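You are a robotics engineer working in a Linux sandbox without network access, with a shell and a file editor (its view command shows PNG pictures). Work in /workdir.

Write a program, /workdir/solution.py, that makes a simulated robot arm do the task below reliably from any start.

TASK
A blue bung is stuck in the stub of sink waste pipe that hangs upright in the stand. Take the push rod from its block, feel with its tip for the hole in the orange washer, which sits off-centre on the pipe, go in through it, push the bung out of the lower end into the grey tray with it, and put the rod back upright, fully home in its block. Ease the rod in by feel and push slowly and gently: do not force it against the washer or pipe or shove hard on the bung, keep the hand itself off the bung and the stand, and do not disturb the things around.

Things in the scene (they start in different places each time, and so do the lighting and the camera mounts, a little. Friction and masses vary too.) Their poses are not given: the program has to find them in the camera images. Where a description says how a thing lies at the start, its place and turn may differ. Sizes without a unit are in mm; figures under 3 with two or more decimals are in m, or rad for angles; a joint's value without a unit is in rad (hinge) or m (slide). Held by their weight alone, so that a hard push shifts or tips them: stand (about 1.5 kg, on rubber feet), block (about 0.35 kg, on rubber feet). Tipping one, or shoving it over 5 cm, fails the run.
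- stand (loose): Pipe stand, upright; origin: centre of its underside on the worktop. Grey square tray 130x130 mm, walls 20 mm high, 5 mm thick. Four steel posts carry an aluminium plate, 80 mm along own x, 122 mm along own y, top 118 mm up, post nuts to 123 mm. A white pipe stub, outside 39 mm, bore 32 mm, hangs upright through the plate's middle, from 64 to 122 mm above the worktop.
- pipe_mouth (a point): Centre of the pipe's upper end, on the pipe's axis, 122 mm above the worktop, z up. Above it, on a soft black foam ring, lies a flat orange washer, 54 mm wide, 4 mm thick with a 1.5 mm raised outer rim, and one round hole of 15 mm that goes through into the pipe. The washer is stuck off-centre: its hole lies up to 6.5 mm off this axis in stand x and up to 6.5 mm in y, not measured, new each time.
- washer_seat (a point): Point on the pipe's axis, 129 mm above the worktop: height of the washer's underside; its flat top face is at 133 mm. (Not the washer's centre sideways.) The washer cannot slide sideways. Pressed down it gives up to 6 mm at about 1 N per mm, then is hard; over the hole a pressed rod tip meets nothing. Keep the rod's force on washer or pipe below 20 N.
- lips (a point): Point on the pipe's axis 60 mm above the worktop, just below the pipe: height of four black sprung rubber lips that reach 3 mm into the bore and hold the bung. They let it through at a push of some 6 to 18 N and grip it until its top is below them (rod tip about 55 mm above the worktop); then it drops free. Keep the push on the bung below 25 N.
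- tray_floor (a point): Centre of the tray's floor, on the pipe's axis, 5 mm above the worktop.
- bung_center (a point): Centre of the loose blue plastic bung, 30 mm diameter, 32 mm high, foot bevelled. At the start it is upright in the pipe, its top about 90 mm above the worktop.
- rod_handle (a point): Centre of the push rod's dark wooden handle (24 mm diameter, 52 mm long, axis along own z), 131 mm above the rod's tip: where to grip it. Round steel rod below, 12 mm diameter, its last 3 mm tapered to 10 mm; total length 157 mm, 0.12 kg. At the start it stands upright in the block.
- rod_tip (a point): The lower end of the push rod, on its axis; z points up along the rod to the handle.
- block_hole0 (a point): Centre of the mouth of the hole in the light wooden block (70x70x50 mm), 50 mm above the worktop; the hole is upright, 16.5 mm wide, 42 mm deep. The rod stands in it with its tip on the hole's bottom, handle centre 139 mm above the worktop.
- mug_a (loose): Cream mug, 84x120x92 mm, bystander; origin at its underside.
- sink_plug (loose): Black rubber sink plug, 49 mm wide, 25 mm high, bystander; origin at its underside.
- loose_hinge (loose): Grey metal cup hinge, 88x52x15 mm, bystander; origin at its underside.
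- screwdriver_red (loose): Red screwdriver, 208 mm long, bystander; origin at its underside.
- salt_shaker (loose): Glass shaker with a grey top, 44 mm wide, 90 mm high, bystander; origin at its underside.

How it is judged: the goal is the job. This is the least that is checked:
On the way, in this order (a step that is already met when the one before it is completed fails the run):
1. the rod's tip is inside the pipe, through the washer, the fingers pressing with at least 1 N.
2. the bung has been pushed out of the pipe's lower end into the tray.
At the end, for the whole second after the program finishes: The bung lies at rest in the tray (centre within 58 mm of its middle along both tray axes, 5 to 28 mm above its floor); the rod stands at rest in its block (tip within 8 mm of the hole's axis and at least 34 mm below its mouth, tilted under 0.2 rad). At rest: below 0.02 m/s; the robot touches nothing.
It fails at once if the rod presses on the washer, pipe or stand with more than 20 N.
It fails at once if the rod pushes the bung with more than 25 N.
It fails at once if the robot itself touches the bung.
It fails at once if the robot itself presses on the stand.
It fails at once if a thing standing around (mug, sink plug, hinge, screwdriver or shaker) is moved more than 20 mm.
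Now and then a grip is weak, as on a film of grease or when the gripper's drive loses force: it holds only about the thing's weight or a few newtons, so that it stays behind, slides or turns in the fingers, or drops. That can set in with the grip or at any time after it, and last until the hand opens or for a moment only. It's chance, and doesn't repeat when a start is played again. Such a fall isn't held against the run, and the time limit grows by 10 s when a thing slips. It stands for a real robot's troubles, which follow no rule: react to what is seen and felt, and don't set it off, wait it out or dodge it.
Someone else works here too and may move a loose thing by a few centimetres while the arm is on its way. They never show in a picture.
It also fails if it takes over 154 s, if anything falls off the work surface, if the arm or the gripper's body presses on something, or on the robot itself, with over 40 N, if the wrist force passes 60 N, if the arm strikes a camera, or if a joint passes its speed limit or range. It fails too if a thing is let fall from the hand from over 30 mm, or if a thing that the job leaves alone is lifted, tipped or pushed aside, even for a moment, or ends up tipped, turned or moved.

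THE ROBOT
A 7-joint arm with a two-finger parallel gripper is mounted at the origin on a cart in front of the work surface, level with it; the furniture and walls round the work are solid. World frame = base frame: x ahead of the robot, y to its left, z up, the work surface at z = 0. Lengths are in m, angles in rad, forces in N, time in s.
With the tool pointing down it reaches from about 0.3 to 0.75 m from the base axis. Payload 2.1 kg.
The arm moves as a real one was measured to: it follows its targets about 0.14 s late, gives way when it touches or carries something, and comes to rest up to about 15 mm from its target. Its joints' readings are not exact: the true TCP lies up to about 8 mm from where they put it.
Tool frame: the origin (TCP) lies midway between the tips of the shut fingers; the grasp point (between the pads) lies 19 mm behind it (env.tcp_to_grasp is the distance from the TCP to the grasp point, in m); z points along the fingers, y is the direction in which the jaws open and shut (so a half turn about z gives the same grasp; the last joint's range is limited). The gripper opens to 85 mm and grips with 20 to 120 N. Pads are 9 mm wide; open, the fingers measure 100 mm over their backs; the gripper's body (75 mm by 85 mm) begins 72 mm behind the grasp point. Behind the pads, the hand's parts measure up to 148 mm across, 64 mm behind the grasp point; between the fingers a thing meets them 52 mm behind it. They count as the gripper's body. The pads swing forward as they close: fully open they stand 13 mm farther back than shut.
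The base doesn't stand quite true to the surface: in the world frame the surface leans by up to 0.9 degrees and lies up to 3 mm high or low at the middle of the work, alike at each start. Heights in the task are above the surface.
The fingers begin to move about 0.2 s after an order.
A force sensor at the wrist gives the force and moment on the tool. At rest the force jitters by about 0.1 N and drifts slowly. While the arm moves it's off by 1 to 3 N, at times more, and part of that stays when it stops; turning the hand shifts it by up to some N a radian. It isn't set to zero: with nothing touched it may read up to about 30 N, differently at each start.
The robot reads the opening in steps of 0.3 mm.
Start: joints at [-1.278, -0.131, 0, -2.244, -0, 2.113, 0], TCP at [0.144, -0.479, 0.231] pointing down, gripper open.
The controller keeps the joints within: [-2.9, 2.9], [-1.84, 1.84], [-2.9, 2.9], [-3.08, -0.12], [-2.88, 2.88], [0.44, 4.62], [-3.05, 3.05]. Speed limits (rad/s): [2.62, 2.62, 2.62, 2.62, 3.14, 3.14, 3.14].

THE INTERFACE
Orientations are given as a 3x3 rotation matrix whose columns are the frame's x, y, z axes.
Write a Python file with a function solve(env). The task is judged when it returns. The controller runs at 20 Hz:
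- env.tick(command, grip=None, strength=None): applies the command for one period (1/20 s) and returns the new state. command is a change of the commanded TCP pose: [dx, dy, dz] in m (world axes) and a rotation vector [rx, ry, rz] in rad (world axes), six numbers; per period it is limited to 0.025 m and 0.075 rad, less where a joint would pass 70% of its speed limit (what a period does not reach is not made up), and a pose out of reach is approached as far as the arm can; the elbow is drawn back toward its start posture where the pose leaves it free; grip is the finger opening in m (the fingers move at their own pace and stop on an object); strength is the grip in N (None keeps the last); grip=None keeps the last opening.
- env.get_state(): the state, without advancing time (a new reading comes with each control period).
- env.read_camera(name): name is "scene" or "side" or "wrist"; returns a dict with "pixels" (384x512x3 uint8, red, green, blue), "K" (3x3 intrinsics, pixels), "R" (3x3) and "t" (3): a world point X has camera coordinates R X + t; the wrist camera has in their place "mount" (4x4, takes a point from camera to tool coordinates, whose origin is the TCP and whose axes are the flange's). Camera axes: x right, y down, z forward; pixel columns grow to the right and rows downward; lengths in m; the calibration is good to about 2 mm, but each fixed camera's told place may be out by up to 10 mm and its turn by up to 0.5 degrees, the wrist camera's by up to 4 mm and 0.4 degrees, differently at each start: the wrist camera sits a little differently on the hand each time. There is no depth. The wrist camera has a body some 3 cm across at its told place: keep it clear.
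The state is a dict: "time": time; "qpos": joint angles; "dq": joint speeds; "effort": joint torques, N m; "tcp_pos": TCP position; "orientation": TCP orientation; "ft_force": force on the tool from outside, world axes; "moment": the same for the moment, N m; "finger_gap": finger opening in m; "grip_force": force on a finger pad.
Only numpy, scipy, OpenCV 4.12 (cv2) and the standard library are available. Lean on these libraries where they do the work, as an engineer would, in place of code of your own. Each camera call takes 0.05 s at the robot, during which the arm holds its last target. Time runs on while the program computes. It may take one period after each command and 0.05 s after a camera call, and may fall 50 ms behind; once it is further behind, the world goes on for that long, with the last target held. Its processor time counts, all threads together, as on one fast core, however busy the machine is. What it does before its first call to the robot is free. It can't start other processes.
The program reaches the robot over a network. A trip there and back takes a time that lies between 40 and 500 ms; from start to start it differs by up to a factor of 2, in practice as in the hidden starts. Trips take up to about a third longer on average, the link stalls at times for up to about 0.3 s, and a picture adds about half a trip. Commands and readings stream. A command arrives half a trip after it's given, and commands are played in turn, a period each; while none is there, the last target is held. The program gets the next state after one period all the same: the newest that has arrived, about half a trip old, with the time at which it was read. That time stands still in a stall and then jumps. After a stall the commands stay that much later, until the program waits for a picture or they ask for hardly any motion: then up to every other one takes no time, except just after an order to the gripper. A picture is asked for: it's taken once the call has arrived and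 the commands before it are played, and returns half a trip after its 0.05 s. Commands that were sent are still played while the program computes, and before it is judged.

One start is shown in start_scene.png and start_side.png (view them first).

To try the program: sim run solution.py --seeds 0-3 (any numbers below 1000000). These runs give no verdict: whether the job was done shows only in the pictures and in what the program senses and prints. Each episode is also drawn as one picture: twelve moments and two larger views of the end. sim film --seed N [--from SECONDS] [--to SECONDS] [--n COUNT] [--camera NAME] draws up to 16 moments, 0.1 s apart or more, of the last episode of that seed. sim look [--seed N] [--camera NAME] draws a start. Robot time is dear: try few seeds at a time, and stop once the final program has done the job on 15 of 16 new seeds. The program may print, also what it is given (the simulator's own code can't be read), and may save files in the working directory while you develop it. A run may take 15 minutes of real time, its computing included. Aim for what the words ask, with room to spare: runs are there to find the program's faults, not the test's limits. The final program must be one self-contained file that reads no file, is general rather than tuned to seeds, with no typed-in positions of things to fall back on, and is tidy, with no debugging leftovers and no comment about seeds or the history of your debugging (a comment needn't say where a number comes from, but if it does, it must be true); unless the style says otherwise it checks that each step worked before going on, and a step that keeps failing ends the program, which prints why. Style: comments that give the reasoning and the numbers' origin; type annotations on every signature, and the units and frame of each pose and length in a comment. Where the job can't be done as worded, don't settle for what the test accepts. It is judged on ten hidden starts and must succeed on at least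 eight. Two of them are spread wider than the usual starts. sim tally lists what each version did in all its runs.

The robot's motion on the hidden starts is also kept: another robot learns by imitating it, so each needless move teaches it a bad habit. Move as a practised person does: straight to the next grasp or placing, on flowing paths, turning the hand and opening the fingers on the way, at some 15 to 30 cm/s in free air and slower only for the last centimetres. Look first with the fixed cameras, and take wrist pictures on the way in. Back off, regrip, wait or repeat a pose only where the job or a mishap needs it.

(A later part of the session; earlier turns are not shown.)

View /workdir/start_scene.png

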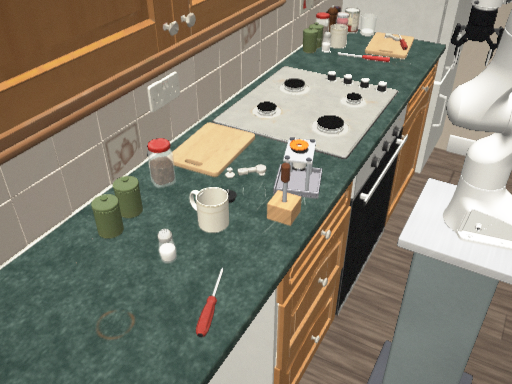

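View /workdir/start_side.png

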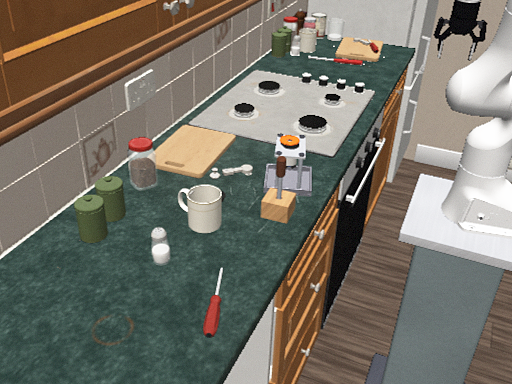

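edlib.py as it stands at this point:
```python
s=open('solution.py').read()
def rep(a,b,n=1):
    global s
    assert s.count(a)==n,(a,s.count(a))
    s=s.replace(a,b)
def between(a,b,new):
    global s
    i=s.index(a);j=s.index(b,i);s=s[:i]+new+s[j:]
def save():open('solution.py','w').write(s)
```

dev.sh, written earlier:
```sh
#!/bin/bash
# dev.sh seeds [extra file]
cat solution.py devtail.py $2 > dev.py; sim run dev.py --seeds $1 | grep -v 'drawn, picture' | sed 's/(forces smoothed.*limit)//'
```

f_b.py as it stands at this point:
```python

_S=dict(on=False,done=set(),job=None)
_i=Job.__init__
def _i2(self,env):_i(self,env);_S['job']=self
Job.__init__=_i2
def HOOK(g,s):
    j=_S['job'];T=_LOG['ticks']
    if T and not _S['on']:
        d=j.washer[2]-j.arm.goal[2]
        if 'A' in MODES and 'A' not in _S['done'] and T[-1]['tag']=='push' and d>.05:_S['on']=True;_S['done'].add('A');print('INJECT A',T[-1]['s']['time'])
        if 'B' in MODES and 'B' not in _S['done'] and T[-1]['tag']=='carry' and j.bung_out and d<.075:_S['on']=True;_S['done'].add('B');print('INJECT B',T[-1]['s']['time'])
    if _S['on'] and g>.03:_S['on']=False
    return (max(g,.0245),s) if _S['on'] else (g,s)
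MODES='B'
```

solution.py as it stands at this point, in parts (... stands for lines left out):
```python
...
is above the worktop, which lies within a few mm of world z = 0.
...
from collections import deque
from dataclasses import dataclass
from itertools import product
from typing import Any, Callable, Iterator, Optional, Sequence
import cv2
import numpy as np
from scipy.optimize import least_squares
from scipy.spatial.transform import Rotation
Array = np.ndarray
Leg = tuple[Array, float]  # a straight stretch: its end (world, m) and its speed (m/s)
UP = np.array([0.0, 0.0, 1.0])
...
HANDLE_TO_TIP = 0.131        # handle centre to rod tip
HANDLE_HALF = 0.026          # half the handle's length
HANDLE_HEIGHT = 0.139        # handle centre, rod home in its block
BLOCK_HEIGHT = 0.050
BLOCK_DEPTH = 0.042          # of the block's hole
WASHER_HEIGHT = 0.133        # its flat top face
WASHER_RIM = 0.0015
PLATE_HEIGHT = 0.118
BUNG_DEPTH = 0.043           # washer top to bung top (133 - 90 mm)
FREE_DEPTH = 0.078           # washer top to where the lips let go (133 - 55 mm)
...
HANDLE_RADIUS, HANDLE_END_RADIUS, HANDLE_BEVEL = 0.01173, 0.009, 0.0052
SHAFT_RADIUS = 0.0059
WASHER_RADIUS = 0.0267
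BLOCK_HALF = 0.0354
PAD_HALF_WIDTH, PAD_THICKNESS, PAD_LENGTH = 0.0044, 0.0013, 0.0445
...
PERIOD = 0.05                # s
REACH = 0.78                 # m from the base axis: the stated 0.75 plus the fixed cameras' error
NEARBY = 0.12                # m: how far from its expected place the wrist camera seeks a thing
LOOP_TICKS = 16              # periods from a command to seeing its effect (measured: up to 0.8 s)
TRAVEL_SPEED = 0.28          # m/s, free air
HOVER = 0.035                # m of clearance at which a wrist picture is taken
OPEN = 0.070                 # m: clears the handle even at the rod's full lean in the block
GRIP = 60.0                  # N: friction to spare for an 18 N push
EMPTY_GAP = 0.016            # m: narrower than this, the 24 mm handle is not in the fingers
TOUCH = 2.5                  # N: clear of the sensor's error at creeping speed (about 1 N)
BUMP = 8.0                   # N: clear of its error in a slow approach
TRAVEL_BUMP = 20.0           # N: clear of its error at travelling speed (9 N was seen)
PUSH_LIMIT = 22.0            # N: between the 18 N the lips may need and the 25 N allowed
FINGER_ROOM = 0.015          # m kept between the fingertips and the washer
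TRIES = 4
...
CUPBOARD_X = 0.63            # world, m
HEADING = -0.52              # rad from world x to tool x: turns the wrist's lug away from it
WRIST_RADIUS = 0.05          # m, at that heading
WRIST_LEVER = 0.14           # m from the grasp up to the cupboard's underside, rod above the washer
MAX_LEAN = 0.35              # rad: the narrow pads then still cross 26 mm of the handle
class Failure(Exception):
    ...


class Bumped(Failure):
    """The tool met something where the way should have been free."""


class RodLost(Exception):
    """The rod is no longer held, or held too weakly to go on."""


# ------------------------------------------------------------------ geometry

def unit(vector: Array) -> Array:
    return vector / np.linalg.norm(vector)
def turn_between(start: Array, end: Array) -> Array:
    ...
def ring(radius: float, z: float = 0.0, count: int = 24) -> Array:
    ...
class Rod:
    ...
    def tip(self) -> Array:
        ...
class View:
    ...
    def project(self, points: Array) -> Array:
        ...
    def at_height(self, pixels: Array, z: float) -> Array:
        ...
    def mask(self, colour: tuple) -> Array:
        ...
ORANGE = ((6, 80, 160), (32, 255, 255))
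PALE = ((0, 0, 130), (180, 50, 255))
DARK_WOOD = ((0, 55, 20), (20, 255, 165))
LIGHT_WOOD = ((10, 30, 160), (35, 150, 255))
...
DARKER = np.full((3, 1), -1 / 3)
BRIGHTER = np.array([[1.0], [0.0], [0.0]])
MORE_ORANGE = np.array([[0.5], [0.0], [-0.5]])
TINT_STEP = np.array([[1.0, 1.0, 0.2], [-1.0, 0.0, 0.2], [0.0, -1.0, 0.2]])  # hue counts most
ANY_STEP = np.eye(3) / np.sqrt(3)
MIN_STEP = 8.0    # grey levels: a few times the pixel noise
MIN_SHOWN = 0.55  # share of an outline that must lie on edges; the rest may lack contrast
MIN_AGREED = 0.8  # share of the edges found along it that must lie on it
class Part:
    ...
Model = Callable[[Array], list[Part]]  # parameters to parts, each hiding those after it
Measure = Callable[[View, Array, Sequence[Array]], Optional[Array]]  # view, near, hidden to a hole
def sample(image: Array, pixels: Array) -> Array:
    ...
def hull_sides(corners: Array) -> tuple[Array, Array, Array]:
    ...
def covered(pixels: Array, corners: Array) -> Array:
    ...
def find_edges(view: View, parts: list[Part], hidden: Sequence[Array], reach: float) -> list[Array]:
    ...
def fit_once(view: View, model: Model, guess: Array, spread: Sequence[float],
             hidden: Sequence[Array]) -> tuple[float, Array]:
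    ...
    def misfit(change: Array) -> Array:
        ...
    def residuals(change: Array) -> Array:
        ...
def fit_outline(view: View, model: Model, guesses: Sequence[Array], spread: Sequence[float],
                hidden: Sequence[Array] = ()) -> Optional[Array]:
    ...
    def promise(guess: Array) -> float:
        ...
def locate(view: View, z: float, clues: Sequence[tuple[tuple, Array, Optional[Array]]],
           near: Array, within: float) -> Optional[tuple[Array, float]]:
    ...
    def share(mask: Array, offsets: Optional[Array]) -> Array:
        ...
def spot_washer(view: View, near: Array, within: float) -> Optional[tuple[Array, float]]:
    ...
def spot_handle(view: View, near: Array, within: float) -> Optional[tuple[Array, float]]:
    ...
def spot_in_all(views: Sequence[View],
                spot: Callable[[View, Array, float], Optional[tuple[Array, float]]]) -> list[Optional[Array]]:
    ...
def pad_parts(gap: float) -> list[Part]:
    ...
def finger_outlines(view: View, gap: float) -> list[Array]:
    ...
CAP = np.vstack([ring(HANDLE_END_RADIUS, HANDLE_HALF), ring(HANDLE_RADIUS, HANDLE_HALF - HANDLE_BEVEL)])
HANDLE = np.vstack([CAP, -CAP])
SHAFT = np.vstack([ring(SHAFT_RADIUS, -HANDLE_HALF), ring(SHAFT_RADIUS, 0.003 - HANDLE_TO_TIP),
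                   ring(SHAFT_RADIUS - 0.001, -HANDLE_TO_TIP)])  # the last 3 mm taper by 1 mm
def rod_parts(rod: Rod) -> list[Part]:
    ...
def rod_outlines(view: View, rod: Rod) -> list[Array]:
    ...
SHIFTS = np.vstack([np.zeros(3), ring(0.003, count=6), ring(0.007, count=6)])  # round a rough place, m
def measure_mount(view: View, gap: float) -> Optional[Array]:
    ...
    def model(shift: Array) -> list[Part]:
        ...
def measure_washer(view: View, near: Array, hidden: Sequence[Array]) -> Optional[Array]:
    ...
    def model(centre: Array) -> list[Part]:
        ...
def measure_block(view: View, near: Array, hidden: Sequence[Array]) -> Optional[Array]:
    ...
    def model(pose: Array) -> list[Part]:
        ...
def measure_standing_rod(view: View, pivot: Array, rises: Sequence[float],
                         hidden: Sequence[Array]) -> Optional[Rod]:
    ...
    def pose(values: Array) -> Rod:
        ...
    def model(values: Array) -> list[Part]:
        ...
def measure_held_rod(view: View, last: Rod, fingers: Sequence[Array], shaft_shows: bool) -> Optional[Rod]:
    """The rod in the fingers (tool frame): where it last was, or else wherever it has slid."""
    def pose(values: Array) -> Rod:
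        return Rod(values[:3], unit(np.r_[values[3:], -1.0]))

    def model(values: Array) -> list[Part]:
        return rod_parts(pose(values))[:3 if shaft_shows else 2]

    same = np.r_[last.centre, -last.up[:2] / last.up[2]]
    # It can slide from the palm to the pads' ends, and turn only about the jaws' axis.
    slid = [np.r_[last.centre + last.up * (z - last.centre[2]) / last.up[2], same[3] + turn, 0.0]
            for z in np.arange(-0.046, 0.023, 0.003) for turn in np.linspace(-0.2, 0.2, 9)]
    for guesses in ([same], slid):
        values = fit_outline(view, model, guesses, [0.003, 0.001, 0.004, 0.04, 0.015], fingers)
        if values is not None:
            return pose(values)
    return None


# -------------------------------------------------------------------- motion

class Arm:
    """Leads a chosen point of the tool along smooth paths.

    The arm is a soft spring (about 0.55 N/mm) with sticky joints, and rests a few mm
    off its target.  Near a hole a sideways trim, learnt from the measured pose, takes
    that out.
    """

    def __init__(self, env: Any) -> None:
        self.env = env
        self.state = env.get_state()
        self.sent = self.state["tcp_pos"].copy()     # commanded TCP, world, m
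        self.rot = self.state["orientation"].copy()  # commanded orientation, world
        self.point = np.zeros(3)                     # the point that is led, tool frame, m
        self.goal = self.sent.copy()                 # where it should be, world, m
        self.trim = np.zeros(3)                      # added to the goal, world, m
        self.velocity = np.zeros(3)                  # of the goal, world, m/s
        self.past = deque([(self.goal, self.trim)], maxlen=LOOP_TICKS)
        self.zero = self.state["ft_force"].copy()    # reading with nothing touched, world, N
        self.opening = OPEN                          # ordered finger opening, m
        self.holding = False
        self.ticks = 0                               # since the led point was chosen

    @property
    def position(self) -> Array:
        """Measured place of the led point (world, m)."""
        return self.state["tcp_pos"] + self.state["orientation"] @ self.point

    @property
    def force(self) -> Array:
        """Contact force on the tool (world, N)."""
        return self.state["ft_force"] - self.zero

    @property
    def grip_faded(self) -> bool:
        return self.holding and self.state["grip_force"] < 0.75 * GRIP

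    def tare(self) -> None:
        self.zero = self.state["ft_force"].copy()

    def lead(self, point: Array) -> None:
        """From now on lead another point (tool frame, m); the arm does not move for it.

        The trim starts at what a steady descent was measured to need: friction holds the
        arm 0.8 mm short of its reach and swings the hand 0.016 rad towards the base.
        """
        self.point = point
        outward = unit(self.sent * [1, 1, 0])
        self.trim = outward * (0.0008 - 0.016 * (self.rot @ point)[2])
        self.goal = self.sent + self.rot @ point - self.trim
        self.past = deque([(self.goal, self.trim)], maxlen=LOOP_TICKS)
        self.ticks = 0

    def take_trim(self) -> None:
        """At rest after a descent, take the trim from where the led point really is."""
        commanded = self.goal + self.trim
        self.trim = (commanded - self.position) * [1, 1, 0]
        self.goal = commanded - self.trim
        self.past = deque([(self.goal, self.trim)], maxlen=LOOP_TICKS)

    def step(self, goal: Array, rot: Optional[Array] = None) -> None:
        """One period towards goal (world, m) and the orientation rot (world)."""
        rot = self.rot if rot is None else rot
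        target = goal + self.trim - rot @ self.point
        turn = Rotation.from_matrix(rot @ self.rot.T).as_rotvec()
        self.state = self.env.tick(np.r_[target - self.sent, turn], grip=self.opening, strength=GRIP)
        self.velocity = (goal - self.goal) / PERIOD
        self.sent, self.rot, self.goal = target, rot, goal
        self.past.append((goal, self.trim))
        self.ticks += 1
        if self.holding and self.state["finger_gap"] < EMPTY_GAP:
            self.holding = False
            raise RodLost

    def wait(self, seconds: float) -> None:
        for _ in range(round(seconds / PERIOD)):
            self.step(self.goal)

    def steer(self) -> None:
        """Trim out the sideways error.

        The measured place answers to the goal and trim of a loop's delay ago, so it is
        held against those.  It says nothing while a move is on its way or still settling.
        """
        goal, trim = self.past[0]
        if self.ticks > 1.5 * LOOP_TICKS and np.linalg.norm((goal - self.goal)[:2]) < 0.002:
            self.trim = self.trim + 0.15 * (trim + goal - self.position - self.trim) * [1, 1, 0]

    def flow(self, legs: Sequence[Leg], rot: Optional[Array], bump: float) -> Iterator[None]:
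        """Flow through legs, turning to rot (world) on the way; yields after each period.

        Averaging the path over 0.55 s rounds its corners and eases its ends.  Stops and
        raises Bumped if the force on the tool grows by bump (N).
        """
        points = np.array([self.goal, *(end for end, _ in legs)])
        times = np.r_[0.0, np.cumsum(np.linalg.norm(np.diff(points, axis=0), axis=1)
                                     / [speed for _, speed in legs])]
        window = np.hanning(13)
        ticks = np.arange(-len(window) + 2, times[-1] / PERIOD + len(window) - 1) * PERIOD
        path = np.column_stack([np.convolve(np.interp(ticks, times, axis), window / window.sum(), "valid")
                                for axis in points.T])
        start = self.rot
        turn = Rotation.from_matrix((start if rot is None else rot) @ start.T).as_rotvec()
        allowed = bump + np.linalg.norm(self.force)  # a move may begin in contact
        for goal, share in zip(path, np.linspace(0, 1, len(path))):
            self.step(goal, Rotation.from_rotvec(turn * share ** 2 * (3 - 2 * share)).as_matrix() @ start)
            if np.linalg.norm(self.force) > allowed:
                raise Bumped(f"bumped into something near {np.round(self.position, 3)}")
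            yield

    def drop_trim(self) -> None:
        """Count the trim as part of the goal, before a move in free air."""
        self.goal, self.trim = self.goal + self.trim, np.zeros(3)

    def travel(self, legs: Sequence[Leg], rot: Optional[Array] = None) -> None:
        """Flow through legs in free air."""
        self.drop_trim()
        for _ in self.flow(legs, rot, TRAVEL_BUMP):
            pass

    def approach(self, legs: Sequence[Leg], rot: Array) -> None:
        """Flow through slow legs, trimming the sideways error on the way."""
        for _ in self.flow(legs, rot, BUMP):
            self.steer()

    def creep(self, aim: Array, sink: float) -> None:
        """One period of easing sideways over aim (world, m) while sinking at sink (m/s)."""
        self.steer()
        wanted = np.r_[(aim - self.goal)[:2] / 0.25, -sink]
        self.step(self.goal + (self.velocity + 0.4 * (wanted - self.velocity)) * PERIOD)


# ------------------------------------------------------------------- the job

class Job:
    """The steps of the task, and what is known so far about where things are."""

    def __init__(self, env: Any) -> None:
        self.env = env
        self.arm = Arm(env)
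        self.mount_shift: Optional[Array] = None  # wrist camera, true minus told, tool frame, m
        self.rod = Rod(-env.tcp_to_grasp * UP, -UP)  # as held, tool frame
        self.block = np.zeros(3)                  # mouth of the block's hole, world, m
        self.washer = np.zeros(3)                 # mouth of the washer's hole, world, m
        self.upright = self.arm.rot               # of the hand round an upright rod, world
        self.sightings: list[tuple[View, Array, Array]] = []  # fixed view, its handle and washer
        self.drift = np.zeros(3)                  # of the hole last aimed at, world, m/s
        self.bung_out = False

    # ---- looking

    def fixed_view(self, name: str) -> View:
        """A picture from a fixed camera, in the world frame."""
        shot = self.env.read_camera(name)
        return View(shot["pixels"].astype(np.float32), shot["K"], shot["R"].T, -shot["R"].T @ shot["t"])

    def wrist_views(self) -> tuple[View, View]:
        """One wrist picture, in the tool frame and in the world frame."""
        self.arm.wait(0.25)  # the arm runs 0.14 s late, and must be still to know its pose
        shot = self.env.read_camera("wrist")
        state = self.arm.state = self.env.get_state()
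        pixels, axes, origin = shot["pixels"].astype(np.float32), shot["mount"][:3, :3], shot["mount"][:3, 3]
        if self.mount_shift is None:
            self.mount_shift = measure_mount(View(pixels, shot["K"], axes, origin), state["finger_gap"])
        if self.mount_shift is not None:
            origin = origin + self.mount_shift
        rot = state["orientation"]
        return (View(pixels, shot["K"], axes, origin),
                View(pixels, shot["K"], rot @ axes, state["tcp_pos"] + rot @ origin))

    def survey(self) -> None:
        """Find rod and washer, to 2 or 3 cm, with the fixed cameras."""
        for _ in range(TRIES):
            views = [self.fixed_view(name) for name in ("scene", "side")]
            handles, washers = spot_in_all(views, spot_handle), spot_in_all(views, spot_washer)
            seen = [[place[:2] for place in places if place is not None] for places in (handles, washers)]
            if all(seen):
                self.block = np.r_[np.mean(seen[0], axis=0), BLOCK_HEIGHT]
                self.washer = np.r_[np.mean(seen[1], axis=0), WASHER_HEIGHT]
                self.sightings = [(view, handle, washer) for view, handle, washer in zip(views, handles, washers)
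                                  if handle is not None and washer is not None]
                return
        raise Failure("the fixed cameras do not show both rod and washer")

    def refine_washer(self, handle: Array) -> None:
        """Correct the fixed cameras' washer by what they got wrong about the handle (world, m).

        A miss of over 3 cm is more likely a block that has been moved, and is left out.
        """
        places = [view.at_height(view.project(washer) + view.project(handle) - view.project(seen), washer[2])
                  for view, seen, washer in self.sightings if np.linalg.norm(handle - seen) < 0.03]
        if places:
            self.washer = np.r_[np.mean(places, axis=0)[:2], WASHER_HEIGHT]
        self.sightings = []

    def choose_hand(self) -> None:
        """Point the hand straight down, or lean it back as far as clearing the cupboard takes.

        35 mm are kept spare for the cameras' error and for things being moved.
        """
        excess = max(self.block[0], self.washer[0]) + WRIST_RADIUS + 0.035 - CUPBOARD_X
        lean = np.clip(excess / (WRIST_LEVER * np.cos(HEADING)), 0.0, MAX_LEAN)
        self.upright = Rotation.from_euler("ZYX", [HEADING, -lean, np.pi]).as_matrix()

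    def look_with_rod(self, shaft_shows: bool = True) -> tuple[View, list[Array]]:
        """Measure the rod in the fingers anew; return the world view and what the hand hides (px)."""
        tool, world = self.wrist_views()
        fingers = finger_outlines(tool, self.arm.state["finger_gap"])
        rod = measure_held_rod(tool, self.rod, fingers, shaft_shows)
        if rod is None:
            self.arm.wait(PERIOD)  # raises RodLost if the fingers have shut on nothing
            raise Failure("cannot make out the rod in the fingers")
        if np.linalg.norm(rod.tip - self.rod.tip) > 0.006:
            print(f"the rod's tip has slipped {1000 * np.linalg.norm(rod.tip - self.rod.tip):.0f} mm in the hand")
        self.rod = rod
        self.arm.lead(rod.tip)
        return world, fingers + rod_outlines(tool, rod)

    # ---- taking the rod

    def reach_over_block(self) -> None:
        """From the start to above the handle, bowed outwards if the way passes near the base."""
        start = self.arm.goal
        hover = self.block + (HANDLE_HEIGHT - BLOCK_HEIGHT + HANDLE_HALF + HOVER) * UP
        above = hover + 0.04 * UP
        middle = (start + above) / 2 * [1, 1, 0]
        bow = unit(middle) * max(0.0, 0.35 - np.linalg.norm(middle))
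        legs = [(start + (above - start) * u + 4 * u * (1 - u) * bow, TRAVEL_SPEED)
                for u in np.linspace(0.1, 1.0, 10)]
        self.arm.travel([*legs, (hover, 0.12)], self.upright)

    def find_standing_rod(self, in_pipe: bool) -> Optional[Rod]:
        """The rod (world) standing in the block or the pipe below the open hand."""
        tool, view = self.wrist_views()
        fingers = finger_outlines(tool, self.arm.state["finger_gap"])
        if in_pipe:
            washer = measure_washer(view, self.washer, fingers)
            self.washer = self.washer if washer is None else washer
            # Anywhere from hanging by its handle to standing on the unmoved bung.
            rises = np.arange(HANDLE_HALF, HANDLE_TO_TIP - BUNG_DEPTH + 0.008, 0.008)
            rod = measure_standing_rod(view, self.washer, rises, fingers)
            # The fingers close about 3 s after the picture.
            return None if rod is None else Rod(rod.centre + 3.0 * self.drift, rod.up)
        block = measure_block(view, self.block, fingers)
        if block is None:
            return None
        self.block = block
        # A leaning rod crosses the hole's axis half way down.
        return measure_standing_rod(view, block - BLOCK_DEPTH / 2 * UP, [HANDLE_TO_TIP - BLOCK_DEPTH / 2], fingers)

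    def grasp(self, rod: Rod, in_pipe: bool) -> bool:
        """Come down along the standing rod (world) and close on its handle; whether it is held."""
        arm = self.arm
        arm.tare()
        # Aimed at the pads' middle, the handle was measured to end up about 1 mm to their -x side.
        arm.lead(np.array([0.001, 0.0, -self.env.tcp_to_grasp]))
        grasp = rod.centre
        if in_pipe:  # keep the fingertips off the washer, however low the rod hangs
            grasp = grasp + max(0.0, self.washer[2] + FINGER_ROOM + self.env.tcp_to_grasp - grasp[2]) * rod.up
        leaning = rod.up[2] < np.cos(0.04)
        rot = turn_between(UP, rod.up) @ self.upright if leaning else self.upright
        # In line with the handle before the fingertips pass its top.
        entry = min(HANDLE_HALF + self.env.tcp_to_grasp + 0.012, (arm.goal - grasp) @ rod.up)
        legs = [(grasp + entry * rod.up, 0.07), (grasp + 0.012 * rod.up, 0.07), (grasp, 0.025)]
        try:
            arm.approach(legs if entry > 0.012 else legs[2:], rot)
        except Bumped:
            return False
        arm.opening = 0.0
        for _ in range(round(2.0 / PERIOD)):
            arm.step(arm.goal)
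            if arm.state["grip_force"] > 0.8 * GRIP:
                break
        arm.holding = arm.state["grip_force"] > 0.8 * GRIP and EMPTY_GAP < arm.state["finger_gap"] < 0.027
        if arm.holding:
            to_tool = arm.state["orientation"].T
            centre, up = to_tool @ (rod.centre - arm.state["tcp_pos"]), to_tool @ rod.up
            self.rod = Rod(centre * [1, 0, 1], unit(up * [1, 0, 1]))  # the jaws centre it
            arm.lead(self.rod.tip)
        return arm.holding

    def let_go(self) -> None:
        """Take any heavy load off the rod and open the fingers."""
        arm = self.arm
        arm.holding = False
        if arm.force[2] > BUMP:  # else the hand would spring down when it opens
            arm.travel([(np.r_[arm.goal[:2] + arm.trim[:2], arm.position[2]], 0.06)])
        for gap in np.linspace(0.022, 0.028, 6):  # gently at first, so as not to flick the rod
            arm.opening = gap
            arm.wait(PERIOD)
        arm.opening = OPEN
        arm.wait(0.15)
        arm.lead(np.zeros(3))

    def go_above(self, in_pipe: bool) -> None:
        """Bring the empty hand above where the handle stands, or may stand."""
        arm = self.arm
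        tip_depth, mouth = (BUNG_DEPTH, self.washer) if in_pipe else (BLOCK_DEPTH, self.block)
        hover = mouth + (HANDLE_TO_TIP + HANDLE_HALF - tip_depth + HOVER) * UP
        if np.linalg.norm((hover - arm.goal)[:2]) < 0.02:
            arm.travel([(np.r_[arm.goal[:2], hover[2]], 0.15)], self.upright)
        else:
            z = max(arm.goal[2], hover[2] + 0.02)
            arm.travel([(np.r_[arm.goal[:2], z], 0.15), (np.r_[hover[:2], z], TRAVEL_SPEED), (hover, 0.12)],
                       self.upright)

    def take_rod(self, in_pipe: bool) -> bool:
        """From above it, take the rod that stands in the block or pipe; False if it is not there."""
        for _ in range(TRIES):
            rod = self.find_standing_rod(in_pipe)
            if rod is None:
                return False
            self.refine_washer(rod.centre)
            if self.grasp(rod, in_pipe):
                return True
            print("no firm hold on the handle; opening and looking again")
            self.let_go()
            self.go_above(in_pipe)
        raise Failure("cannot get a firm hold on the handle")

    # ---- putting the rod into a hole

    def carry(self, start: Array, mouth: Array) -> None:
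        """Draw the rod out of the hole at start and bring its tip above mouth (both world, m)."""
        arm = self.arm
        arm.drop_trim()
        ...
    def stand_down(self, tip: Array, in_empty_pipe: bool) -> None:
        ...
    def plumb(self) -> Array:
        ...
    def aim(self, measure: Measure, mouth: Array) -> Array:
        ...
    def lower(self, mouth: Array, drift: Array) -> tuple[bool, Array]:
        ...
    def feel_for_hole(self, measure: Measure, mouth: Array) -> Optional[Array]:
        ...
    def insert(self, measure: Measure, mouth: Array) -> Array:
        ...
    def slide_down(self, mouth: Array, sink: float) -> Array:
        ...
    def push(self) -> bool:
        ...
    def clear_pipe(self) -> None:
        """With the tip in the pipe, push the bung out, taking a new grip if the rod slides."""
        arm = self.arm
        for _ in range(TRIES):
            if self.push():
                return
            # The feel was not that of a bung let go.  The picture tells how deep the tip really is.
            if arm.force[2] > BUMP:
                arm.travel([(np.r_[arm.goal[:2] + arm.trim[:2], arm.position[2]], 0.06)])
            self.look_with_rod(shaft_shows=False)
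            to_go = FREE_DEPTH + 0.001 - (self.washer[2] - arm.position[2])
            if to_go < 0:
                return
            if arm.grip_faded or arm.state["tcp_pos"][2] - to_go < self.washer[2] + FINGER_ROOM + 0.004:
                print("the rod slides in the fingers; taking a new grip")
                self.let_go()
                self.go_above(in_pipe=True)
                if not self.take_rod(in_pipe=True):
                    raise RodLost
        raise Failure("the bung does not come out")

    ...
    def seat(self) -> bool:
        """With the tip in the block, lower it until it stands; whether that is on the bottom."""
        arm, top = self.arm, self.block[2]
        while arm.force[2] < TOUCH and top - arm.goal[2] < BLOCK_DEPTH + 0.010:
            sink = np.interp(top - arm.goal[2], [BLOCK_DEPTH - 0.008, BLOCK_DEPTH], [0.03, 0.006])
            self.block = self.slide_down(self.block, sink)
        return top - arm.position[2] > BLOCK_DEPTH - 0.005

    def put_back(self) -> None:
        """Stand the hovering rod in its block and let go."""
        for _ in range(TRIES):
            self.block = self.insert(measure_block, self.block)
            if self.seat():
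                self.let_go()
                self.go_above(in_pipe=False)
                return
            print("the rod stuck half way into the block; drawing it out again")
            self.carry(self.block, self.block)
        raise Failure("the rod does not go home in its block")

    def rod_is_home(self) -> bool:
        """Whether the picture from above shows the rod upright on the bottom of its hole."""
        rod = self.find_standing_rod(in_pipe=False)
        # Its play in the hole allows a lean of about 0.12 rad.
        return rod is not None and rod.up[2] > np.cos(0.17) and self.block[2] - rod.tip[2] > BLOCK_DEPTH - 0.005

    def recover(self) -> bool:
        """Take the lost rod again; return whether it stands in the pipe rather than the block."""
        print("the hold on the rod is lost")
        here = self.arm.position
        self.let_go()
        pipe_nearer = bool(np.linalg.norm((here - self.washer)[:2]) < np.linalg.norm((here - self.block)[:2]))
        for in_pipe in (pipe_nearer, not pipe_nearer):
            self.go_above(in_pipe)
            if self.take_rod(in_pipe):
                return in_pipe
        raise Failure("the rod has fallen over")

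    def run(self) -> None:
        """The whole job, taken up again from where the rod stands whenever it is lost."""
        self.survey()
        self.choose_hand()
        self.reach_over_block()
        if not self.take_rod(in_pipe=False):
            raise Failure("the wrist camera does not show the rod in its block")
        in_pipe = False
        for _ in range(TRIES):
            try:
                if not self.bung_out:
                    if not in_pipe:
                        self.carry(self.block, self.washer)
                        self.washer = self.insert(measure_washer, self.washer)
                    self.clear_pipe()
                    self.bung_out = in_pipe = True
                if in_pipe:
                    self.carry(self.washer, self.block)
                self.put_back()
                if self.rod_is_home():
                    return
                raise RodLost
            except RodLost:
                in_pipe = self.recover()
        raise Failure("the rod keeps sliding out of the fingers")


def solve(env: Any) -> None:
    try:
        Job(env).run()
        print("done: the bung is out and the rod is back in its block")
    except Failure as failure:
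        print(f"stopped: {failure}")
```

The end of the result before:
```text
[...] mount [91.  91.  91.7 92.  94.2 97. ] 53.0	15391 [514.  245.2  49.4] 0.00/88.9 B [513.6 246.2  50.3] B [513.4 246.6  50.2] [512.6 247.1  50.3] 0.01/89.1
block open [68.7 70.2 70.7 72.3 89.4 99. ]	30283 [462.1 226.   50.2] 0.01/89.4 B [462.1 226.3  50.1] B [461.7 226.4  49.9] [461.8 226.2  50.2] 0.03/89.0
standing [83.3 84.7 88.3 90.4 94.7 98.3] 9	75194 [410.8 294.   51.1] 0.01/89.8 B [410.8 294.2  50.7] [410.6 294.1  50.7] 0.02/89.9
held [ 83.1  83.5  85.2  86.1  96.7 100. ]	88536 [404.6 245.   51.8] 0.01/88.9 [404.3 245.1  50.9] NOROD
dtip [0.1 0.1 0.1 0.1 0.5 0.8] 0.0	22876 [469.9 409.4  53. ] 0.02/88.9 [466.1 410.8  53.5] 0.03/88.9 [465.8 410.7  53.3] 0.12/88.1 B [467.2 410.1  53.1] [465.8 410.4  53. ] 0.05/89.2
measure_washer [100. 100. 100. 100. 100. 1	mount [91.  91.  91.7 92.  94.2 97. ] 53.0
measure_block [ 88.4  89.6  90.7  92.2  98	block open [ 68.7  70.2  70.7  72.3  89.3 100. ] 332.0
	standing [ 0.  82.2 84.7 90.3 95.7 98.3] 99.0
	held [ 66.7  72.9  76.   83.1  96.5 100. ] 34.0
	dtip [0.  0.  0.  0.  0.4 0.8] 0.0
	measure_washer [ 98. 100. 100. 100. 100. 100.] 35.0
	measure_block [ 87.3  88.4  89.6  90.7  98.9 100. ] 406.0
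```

```bash
cd /workdir && cat > t18.py <<'E'
import pickle,glob,cv2,numpy as np,sys
import solution as S
np.set_printoptions(precision=0,suppress=True)
def fv(c):return S.View(c['pixels'].astype(np.float32),c['K'],c['R'].T,-c['R'].T@c['t'])
for f in sorted(glob.glob('data/run_*')):
    if f[9:20]<sys.argv[1]:continue
    D=pickle.load(open(f,'rb'));a,b=fv(D['pics'][0][1]),fv(D['pics'][-1][1])
    W=[(D['pics'][j][2]['time'],r) for j,n,r,p,t in D['fits'] if n=='measure_washer' and r is not None]
    if not W:continue
    p=S.spot_washer(a,W[0][1],.1);q=S.spot_washer(b,W[0][1],.1)
    if p and q:print(f[-9:-4],'end t=%.0f'%D['pics'][-1][2]['time'],'walk',(q[0]-p[0])[:2]*1e3,'%.0f'%(1e3*np.linalg.norm(q[0]-p[0])),[('%.0f'%t,(r-p[0])[:2]*1e3) for t,r in W])
    else:print(f[-9:-4],'hidden')
E
python3 t18.py 0
```

```bash
cd /workdir && ./dev.sh 33 f_b.py
```

```text
09000 end t=37 walk [0. 0.] 0 [('14', array([ 16., -36.]))]
09711 end t=42 walk [ -0. -15.] 15 [('22', array([ 3., -3.]))]
11954 end t=35 walk [1. 9.] 9 [('14', array([10., -0.]))]
89844 end t=35 walk [ 7. 20.] 21 [('13', array([ 9., 10.]))]
26890 end t=37 walk [-1.  0.] 1 [('14', array([  6., -27.]))]
59504 end t=33 walk [-4. -5.] 6 [('13', array([ 14., -34.]))]
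45311 end t=40 walk [11. 22.] 24 [('14', array([24.,  3.]))]
95365 end t=68 walk [-1.  1.] 1 [('14', array([ 14., -13.])), ('17', array([ 12., -14.])), ('30', array([ 12., -14.])), ('42', array([ 12., -14.])), ('55', array([ 12., -15.]))]
82014 end t=36 walk [-10. -34.] 35 [('14', array([ -9., -25.]))]
00655 end t=33 walk [-14. -28.] 31 [('13', array([ 10., -31.]))]
47802 end t=38 walk [19. 29.] 34 [('16', array([13., -2.])), ('18', array([15.,  2.]))]
18123 hidden
79301 end t=35 walk [-1. -0.] 1 [('13', array([ 7., 13.]))]
61559 hidden
07215 end t=35 walk [ 3. 26.] 26 [('14', array([24.,  2.]))]
41037 end t=38 walk [ 9. 33.] 34 [('13', array([13., 16.]))]
41740 end t=48 walk [19. 36.] 41 [('13', array([ 9., 11.])), ('15', array([ 9., 13.])), ('19', array([10., 15.])), ('25', array([10., 16.]))]
82251 end t=55 walk [11. 39.] 41 [('14', array([24.,  2.])), ('16', array([25.,  5.])), ('20', array([27.,  9.])), ('30', array([27., 11.]))]
00423 end t=54 walk [18. 46.] 50 [('13', array([13., 16.])), ('15', array([13., 19.])), ('19', array([15., 25.])), ('30', array([15., 26.]))]
49313 end t=26 walk [ 8. 29.] 30 [('13', array([13., 16.])), ('14', array([13., 18.])), ('15', array([13., 19.])), ('16', array([14., 21.])), ('18', array([14., 22.])), ('19', array([15., 24.])), ('20', array([15., 25.])), ('21', array([16., 27.])), ('22', array([16., 28.])), ('23', array([17., 30.])), ('24', array([17., 31.])), ('25', array([18., 32.]))]
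01950 end t=31 walk [10. 25.] 27 [('20', array([11., 17.])), ('21', array([11., 18.])), ('22', array([11., 19.])), ('23', array([12., 20.])), ('24', array([12., 21.])), ('25', array([13., 22.])), ('26', array([13., 23.])), ('27', array([13., 24.])), ('28', array([14., 24.])), ('29', array([14., 25.])), ('30', array([15., 26.])), ('31', array([15., 27.]))]
16959 hidden
80891 hidden
81601 end t=36 walk [ 7. 30.] 31 [('14', array([24.,  2.])), ('16', array([25.,  5.]))]
54739 end t=36 walk [14. 39.] 41 [('14', array([13., 16.])), ('16', array([14., 20.]))]
17269 hidden
73724 end t=56 walk [-7. -2.] 7 [('15', array([ 17., -36.])), ('28', array([ 17., -36.]))]
89815 hidden
28581 end t=64 walk [-1.  7.] 7 [('21', array([11.,  2.])), ('34', array([12.,  3.]))]
15391 end t=42 walk [1. 0.] 1 [('13', array([5., 0.])), ('15', array([ 5., -0.])), ('18', array([5., 0.]))]
30283 end t=46 walk [ -5. -19.] 20 [('14', array([ -5., -16.])), ('16', array([ -5., -16.])), ('22', array([ -6., -18.]))]
75194 end t=55 walk [1. 2.] 2 [('14', array([7., 7.])), ('25', array([6., 8.])), ('34', array([6., 8.]))]
88536 end t=37 walk [-1. 11.] 11 [('14', array([18., -0.]))]
22876 end t=60 walk [15. 28.] 31 [('30', array([-4., 28.])), ('32', array([-2., 32.])), ('37', array([-0., 34.]))]
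```

```text
seed 33: ran (29.28 s, 1.08 s of it while the program computed)
  peaks : {'wrist_N': 9.09, 'joint_speed': 0.21}
  printed:
    grasp x,z by joints [  0.8 -16.4] lean 0.5 hand 0
    aim [477.  62. 131.] moved [-0.9  1.4] drift [0. 0.] rod [  1.1 -15. ]
    INJECT B 22.55
    stopped: cannot make out the rod in the fingers
    data/run_28471402020.pkl t=26.9 reach_over_block@1.7(2,3) grasp@6.8(4,2) carry@10.1(3,3) lower@13.9(1,1) push@17.2(11,3) carry@22.2(3,3) look_with_rod@26.9(1,0)
    weak (23.5, 0) (25.1, 0) 0
    lowest tip 45
1 run
```

```bash
cd /workdir && cat > ed10.py <<'E'
from edlib import *
between('''        if rod is None:
            self.arm.wait(PERIOD)''','''        self.rod = rod
        self.arm.lead(rod.tip)''','''        if rod is None:
            self.arm.wait(PERIOD)  # raises RodLost if the fingers have shut on nothing
            if self.arm.grip_faded:
                raise RodLost
            print("the picture does not show the firmly held rod well; going by its last pose and by feel")
            rod = self.rod
        elif np.linalg.norm(rod.tip - self.rod.tip) > 0.006:
            print(f"the rod's tip has slipped {1000 * np.linalg.norm(rod.tip - self.rod.tip):.0f} mm in the hand")
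''')
save()
E
python3 ed10.py; ./dev.sh 33 f_b.py; sed "s/T\[-1\]\['tag'\]=='carry' and j.bung_out and d<.075/T[-1]['tag']=='push' and j.washer[2]-j.arm.position[2]>.074/" f_b.py > f_b2.py; ./dev.sh 35 f_b2.py
```

```text
seed 33: ran (51.92 s, 2.48 s of it while the program computed)
  peaks : {'wrist_N': 8.83, 'joint_speed': 0.21}
  printed:
    grasp x,z by joints [  0.8 -16.4] lean 0.5 hand 0
    aim [477.  62. 132.] moved [-0.8  1.1] drift [0. 0.] rod [  1.  -15.2]
    INJECT B 22.5333
    the hold on the rod is lost
    grasp x,z by joints [  1.2 -11.9] lean 2.3 hand 0
    aim [404. 245.  51.] moved [-0.1  0.3] drift [0. 0.] rod [ 0. -9.]
    done: the bung is out and the rod is back in its block
    data/run_28616281195.pkl t=49.5 reach_over_block@1.6(2,3) grasp@6.9(4,2) carry@10.1(3,3) lower@13.9(1,1) push@17.3(10,3) carry@22.2(3,4) look_with_rod@26.8(1,0) let_go@26.9(1,0) go_above@27.4(2,1) go_above@29.4(3,4) grasp@33.3(2,1) carry@37.2(2,4) lower@41.8(1,1) seat@44.7(5,1) let_go@46.7(5,1) go_above@47.2(5,1)
    weak (23.4, 0) (25.1, 0) 0
    lowest tip 28
1 run
seed 35: ran (43.96 s, 1.77 s of it while the program computed)
  peaks : {'wrist_N': 10.13, 'joint_speed': 0.25}
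  printed:
    grasp x,z by joints [ -0.6 -18.1] lean 0.4 hand 0
    aim [536.   1. 131.] moved [-4.8  2.7] drift [0. 0.] rod [ -1.  -18.2]
    INJECT B 20.9083
    the grip has faded with the tip still in the hole; standing the rod down
    the hold on the rod is lost
    grasp x,z by joints [  0.2 -11. ] lean 0.9 hand 0
    aim [535. 181.  49.] moved [-0.   0.4] drift [0. 0.] rod [ 0.1 -8. ]
    done: the bung is out and the rod is back in its block
    data/run_28703593856.pkl t=41.8 reach_over_block@1.1(3,4) grasp@6.2(4,3) carry@9.2(5,3) lower@12.6(1,1) push@16.1(10,3) carry@21.0(1,2) stand_down@21.7(1,3) let_go@23.9(1,3) go_above@24.4(1,3) grasp@27.1(3,2) carry@30.8(3,3) lower@35.1(0,1) seat@37.6(6,1) let_go@39.3(4,1) go_above@39.7(4,1)
    weak (21.6, 1) (21.6, 1) 1
    lowest tip 27
1 run
```

```bash
cd /workdir && cp solution.py sol_v10.py && cat > ed11.py <<'E'
from edlib import *
rep('''        self.bung_out = False

''','''        self.rod_moved = False                    # whether it may have left its block
        self.bung_out = False

''')
rep('''        for gap in np.linspace(0.022, 0.028, 6):  # gently at first, so as not to flick the rod
            arm.opening = gap
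            arm.wait(PERIOD)
        arm.opening = OPEN
        arm.wait(0.15)
        arm.lead(np.zeros(3))
''','''        if arm.opening < OPEN:
            for gap in np.linspace(0.022, 0.028, 6):  # gently at first, so as not to flick the rod
                arm.opening = gap
                arm.wait(PERIOD)
            arm.opening = OPEN
            arm.wait(0.15)
        arm.lead(np.zeros(3))
''')
between('    def go_above(','    # ---- putting the rod into a hole','''    def go_above(self, in_pipe: bool, clearance: float) -> None:
        """Bring the empty hand to clearance (m) above where the handle may stand, unless it is there."""
        arm = self.arm
        tip_depth, mouth = (BUNG_DEPTH, self.washer) if in_pipe else (BLOCK_DEPTH, self.block)
        hover = mouth + (HANDLE_TO_TIP + HANDLE_HALF - tip_depth + clearance) * UP
        if np.linalg.norm((hover - arm.goal)[:2]) > 0.02:
            z = max(arm.goal[2], hover[2] + 0.02)
            arm.travel([(np.r_[arm.goal[:2], z], 0.15), (np.r_[hover[:2], z], TRAVEL_SPEED), (hover, 0.12)],
                       self.upright)
        elif abs(hover[2] - arm.goal[2]) > 0.005:
            arm.travel([(np.r_[arm.goal[:2], hover[2]], 0.15)], self.upright)

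    def find_rod(self) -> tuple[Rod, bool]:
        """The standing rod (world), and whether it is in the pipe rather than the block.

        Looks first at the nearer place.  If the rod shows at neither, it may be behind a
        finger, and both are seen again from higher up.
        """
        to_pipe, to_block = (np.linalg.norm((mouth - self.arm.goal)[:2]) for mouth in (self.washer, self.block))
        places = [to_pipe < to_block, to_pipe >= to_block] if self.rod_moved else [False]
        for clearance, in_pipe in product((HOVER, HOVER + 0.05), places):
            self.go_above(in_pipe, clearance)
            rod = self.find_standing_rod(in_pipe)
            if rod is not None:
                return rod, in_pipe
        raise Failure("the rod stands neither in its block nor in the pipe")

''')
rep('''"""With the tip in the pipe, push the bung out, taking a new grip if the rod slides."""''','''"""With the tip in the pipe, push the bung out; raises RodLost if it needs a new grip."""''')
rep('''                print("the rod slides in the fingers; taking a new grip")
                self.let_go()
                self.go_above(in_pipe=True)
                if not self.take_rod(in_pipe=True):
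                    raise RodLost
''','''                raise RodLost
''')
between('    def put_back(','def solve(','''    def put_back(self) -> None:
        """Stand the hovering rod in its block."""
        for _ in range(TRIES):
            self.block = self.insert(measure_block, self.block)
            if self.seat():
                return
            print("the rod stuck half way into the block; drawing it out again")
            self.carry(self.block, self.block)
        raise Failure("the rod does not go home in its block")

    def is_home(self, rod: Rod) -> bool:
        """Whether the rod (world) stands on the bottom of the block's hole, leaning no more than its play."""
        return rod.up[2] > np.cos(0.17) and self.block[2] - rod.tip[2] > BLOCK_DEPTH - 0.005

    # ---- the whole

    def use_rod(self, in_pipe: bool) -> None:
        """With the rod just gripped in the pipe or the block, do what is left of the job."""
        self.rod_moved = True
        if not self.bung_out:
            if not in_pipe:
                self.carry(self.block, self.washer)
                self.washer = self.insert(measure_washer, self.washer)
            self.clear_pipe()
            self.bung_out = in_pipe = True
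        self.carry(self.washer if in_pipe else self.block, self.block)
        self.put_back()

    def run(self) -> None:
        """Take the rod from wherever it stands and go on, until it is seen home with the bung out."""
        self.survey()
        self.choose_hand()
        self.reach_over_block()
        for _ in range(2 * TRIES):
            rod, in_pipe = self.find_rod()
            if self.bung_out and not in_pipe and self.is_home(rod):
                return
            self.refine_washer(rod.centre)
            try:
                self.grasp(rod, in_pipe)
                self.use_rod(in_pipe)
            except RodLost:
                print("no firm hold on the rod; opening the hand and looking for it")
            self.let_go()
        raise Failure("cannot keep a firm hold on the rod, or it will not stay home")


''')
rep('''in_pipe: bool) -> bool:
        """Come down along the standing rod (world) and close on its handle; whether it is held."""''','''in_pipe: bool) -> None:
        """Come down along the standing rod (world) and close on its handle; raises RodLost if not held."""''')
rep('''        except Bumped:
            return False
''','''        except Bumped as bump:  # the rod is not where it was seen
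            raise RodLost from bump
''')
between('''        if arm.holding:
            to_tool''','    def let_go','''        if not arm.holding:
            raise RodLost
        to_tool = arm.state["orientation"].T
        centre, up = to_tool @ (rod.centre - arm.state["tcp_pos"]), to_tool @ rod.up
        self.rod = Rod(centre * [1, 0, 1], unit(up * [1, 0, 1]))  # the jaws centre it
        arm.lead(self.rod.tip)

''')
rep('"""The rod is no longer held, or held too weakly to go on."""','"""The rod is not held, or held too weakly to go on."""')
save()
E
python3 ed11.py; python3 -m pyflakes solution.py 2>&1 | head; awk 'length>120' solution.py; sed -n 575,800p solution.py
```

```text
    """The steps of the task, and what is known so far about where things are."""

    def __init__(self, env: Any) -> None:
        self.env = env
        self.arm = Arm(env)
        self.mount_shift: Optional[Array] = None  # wrist camera, true minus told, tool frame, m
        self.rod = Rod(-env.tcp_to_grasp * UP, -UP)  # as held, tool frame
        self.block = np.zeros(3)                  # mouth of the block's hole, world, m
        self.washer = np.zeros(3)                 # mouth of the washer's hole, world, m
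        self.upright = self.arm.rot               # of the hand round an upright rod, world
        self.sightings: list[tuple[View, Array, Array]] = []  # fixed view, its handle and washer
        self.drift = np.zeros(3)                  # of the hole last aimed at, world, m/s
        self.rod_moved = False                    # whether it may have left its block
        self.bung_out = False

    # ---- looking

    def fixed_view(self, name: str) -> View:
        """A picture from a fixed camera, in the world frame."""
        shot = self.env.read_camera(name)
        return View(shot["pixels"].astype(np.float32), shot["K"], shot["R"].T, -shot["R"].T @ shot["t"])

    def wrist_views(self) -> tuple[View, View]:
        """One wrist picture, in the tool frame and in the world frame."""
        self.arm.wait(0.25)  # the arm runs 0.14 s late, and must be still to know its pose
        shot = self.env.read_camera("wrist")
        state = self.arm.state = self.env.get_state()
        pixels, axes, origin = shot["pixels"].astype(np.float32), shot["mount"][:3, :3], shot["mount"][:3, 3]
        if self.mount_shift is None:
            self.mount_shift = measure_mount(View(pixels, shot["K"], axes, origin), state["finger_gap"])
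        if self.mount_shift is not None:
            origin = origin + self.mount_shift
        rot = state["orientation"]
        return (View(pixels, shot["K"], axes, origin),
                View(pixels, shot["K"], rot @ axes, state["tcp_pos"] + rot @ origin))

    def survey(self) -> None:
        """Find rod and washer, to 2 or 3 cm, with the fixed cameras."""
        for _ in range(TRIES):
            views = [self.fixed_view(name) for name in ("scene", "side")]
            handles, washers = spot_in_all(views, spot_handle), spot_in_all(views, spot_washer)
            seen = [[place[:2] for place in places if place is not None] for places in (handles, washers)]
            if all(seen):
                self.block = np.r_[np.mean(seen[0], axis=0), BLOCK_HEIGHT]
                self.washer = np.r_[np.mean(seen[1], axis=0), WASHER_HEIGHT]
                self.sightings = [(view, handle, washer) for view, handle, washer in zip(views, handles, washers)
                                  if handle is not None and washer is not None]
                return
        raise Failure("the fixed cameras do not show both rod and washer")

    def refine_washer(self, handle: Array) -> None:
        """Correct the fixed cameras' washer by what they got wrong about the handle (world, m).

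        A miss of over 3 cm is more likely a block that has been moved, and is left out.
        """
        places = [view.at_height(view.project(washer) + view.project(handle) - view.project(seen), washer[2])
                  for view, seen, washer in self.sightings if np.linalg.norm(handle - seen) < 0.03]
        if places:
            self.washer = np.r_[np.mean(places, axis=0)[:2], WASHER_HEIGHT]
        self.sightings = []

    def choose_hand(self) -> None:
        """Point the hand straight down, or lean it back as far as clearing the cupboard takes.

        35 mm are kept spare for the cameras' error and for things being moved.
        """
        excess = max(self.block[0], self.washer[0]) + WRIST_RADIUS + 0.035 - CUPBOARD_X
        lean = np.clip(excess / (WRIST_LEVER * np.cos(HEADING)), 0.0, MAX_LEAN)
        self.upright = Rotation.from_euler("ZYX", [HEADING, -lean, np.pi]).as_matrix()

    def look_with_rod(self, shaft_shows: bool = True) -> tuple[View, list[Array]]:
        """Measure the rod in the fingers anew; return the world view and what the hand hides (px)."""
        tool, world = self.wrist_views()
        fingers = finger_outlines(tool, self.arm.state["finger_gap"])
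        rod = measure_held_rod(tool, self.rod, fingers, shaft_shows)
        if rod is None:
            self.arm.wait(PERIOD)  # raises RodLost if the fingers have shut on nothing
            if self.arm.grip_faded:
                raise RodLost
            print("the picture does not show the firmly held rod well; going by its last pose and by feel")
            rod = self.rod
        elif np.linalg.norm(rod.tip - self.rod.tip) > 0.006:
            print(f"the rod's tip has slipped {1000 * np.linalg.norm(rod.tip - self.rod.tip):.0f} mm in the hand")
        self.rod = rod
        self.arm.lead(rod.tip)
        return world, fingers + rod_outlines(tool, rod)

    # ---- taking the rod

    def reach_over_block(self) -> None:
        """From the start to above the handle, bowed outwards if the way passes near the base."""
        start = self.arm.goal
        hover = self.block + (HANDLE_HEIGHT - BLOCK_HEIGHT + HANDLE_HALF + HOVER) * UP
        above = hover + 0.04 * UP
        middle = (start + above) / 2 * [1, 1, 0]
        bow = unit(middle) * max(0.0, 0.35 - np.linalg.norm(middle))
        legs = [(start + (above - start) * u + 4 * u * (1 - u) * bow, TRAVEL_SPEED)
                for u in np.linspace(0.1, 1.0, 10)]
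        self.arm.travel([*legs, (hover, 0.12)], self.upright)

    def find_standing_rod(self, in_pipe: bool) -> Optional[Rod]:
        """The rod (world) standing in the block or the pipe below the open hand."""
        tool, view = self.wrist_views()
        fingers = finger_outlines(tool, self.arm.state["finger_gap"])
        if in_pipe:
            washer = measure_washer(view, self.washer, fingers)
            self.washer = self.washer if washer is None else washer
            # Anywhere from hanging by its handle to standing on the unmoved bung.
            rises = np.arange(HANDLE_HALF, HANDLE_TO_TIP - BUNG_DEPTH + 0.008, 0.008)
            rod = measure_standing_rod(view, self.washer, rises, fingers)
            # The fingers close about 3 s after the picture.
            return None if rod is None else Rod(rod.centre + 3.0 * self.drift, rod.up)
        block = measure_block(view, self.block, fingers)
        if block is None:
            return None
        self.block = block
        # A leaning rod crosses the hole's axis half way down.
        return measure_standing_rod(view, block - BLOCK_DEPTH / 2 * UP, [HANDLE_TO_TIP - BLOCK_DEPTH / 2], fingers)

    def grasp(self, rod: Rod, in_pipe: bool) -> None:
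        """Come down along the standing rod (world) and close on its handle; raises RodLost if not held."""
        arm = self.arm
        arm.tare()
        # Aimed at the pads' middle, the handle was measured to end up about 1 mm to their -x side.
        arm.lead(np.array([0.001, 0.0, -self.env.tcp_to_grasp]))
        grasp = rod.centre
        if in_pipe:  # keep the fingertips off the washer, however low the rod hangs
            grasp = grasp + max(0.0, self.washer[2] + FINGER_ROOM + self.env.tcp_to_grasp - grasp[2]) * rod.up
        leaning = rod.up[2] < np.cos(0.04)
        rot = turn_between(UP, rod.up) @ self.upright if leaning else self.upright
        # In line with the handle before the fingertips pass its top.
        entry = min(HANDLE_HALF + self.env.tcp_to_grasp + 0.012, (arm.goal - grasp) @ rod.up)
        legs = [(grasp + entry * rod.up, 0.07), (grasp + 0.012 * rod.up, 0.07), (grasp, 0.025)]
        try:
            arm.approach(legs if entry > 0.012 else legs[2:], rot)
        except Bumped as bump:  # the rod is not where it was seen
            raise RodLost from bump
        arm.opening = 0.0
        for _ in range(round(2.0 / PERIOD)):
            arm.step(arm.goal)
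            if arm.state["grip_force"] > 0.8 * GRIP:
                break
        arm.holding = arm.state["grip_force"] > 0.8 * GRIP and EMPTY_GAP < arm.state["finger_gap"] < 0.027
        if not arm.holding:
            raise RodLost
        to_tool = arm.state["orientation"].T
        centre, up = to_tool @ (rod.centre - arm.state["tcp_pos"]), to_tool @ rod.up
        self.rod = Rod(centre * [1, 0, 1], unit(up * [1, 0, 1]))  # the jaws centre it
        arm.lead(self.rod.tip)

    def let_go(self) -> None:
        """Take any heavy load off the rod and open the fingers."""
        arm = self.arm
        arm.holding = False
        if arm.force[2] > BUMP:  # else the hand would spring down when it opens
            arm.travel([(np.r_[arm.goal[:2] + arm.trim[:2], arm.position[2]], 0.06)])
        if arm.opening < OPEN:
            for gap in np.linspace(0.022, 0.028, 6):  # gently at first, so as not to flick the rod
                arm.opening = gap
                arm.wait(PERIOD)
            arm.opening = OPEN
            arm.wait(0.15)
        arm.lead(np.zeros(3))

    def go_above(self, in_pipe: bool, clearance: float) -> None:
        """Bring the empty hand to clearance (m) above where the handle may stand, unless it is there."""
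        arm = self.arm
        tip_depth, mouth = (BUNG_DEPTH, self.washer) if in_pipe else (BLOCK_DEPTH, self.block)
        hover = mouth + (HANDLE_TO_TIP + HANDLE_HALF - tip_depth + clearance) * UP
        if np.linalg.norm((hover - arm.goal)[:2]) > 0.02:
            z = max(arm.goal[2], hover[2] + 0.02)
            arm.travel([(np.r_[arm.goal[:2], z], 0.15), (np.r_[hover[:2], z], TRAVEL_SPEED), (hover, 0.12)],
                       self.upright)
        elif abs(hover[2] - arm.goal[2]) > 0.005:
            arm.travel([(np.r_[arm.goal[:2], hover[2]], 0.15)], self.upright)

    def find_rod(self) -> tuple[Rod, bool]:
        """The standing rod (world), and whether it is in the pipe rather than the block.

        Looks first at the nearer place.  If the rod shows at neither, it may be behind a
        finger, and both are seen again from higher up.
        """
        to_pipe, to_block = (np.linalg.norm((mouth - self.arm.goal)[:2]) for mouth in (self.washer, self.block))
        places = [to_pipe < to_block, to_pipe >= to_block] if self.rod_moved else [False]
        for clearance, in_pipe in product((HOVER, HOVER + 0.05), places):
            self.go_above(in_pipe, clearance)
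            rod = self.find_standing_rod(in_pipe)
            if rod is not None:
                return rod, in_pipe
        raise Failure("the rod stands neither in its block nor in the pipe")

    # ---- putting the rod into a hole

    def carry(self, start: Array, mouth: Array) -> None:
        """Draw the rod out of the hole at start and bring its tip above mouth (both world, m)."""
        arm = self.arm
        arm.drop_trim()
        here = arm.goal
        hover = mouth + HOVER * UP
        # The washer is the highest thing about; the margin covers the arm's sag on the way
        # up (8 mm), the rounding of the corner and a rod that has slid in the fingers.
        high = self.washer[2] + 0.055
        legs = [(np.r_[here[:2], max(here[2], start[2] + 0.005)], 0.10)]
        if np.linalg.norm((mouth - here)[:2]) > 0.03:
            rise = max(start[2] + 0.055, self.washer[2] + 0.02)
            legs += [(np.r_[here[:2], rise], 0.2), (np.r_[0.75 * here[:2] + 0.25 * mouth[:2], high], TRAVEL_SPEED),
                     (np.r_[0.15 * here[:2] + 0.85 * mouth[:2], max(high - 0.02, hover[2] + 0.035)], TRAVEL_SPEED)]
        in_hole = arm.position[2] < start[2] - 0.010
        # Ending straight down leaves the joints' friction as it will be in the last descent.
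        for _ in arm.flow([*legs, (hover + 0.03 * UP, 0.2), (hover, 0.10)], self.plumb(), TRAVEL_BUMP):
            in_hole = in_hole and arm.goal[2] < start[2]
            if in_hole and arm.grip_faded:
                print("the grip has faded with the tip still in the hole; standing the rod down")
                self.stand_down(here, in_empty_pipe=self.bung_out and start is self.washer)
                raise RodLost

    def stand_down(self, tip: Array, in_empty_pipe: bool) -> None:
        """Lower the rod back to where its tip was (world, m), or until it meets something.

        In the emptied pipe it goes on down until the handle nearly rests on the washer.
        """
        arm = self.arm
        lowest = self.washer[2] + FINGER_ROOM + (arm.rot @ arm.point)[2] if in_empty_pipe else tip[2]
        while arm.goal[2] > lowest and arm.force[2] < BUMP / 2:
            arm.creep(tip, 0.025)
```

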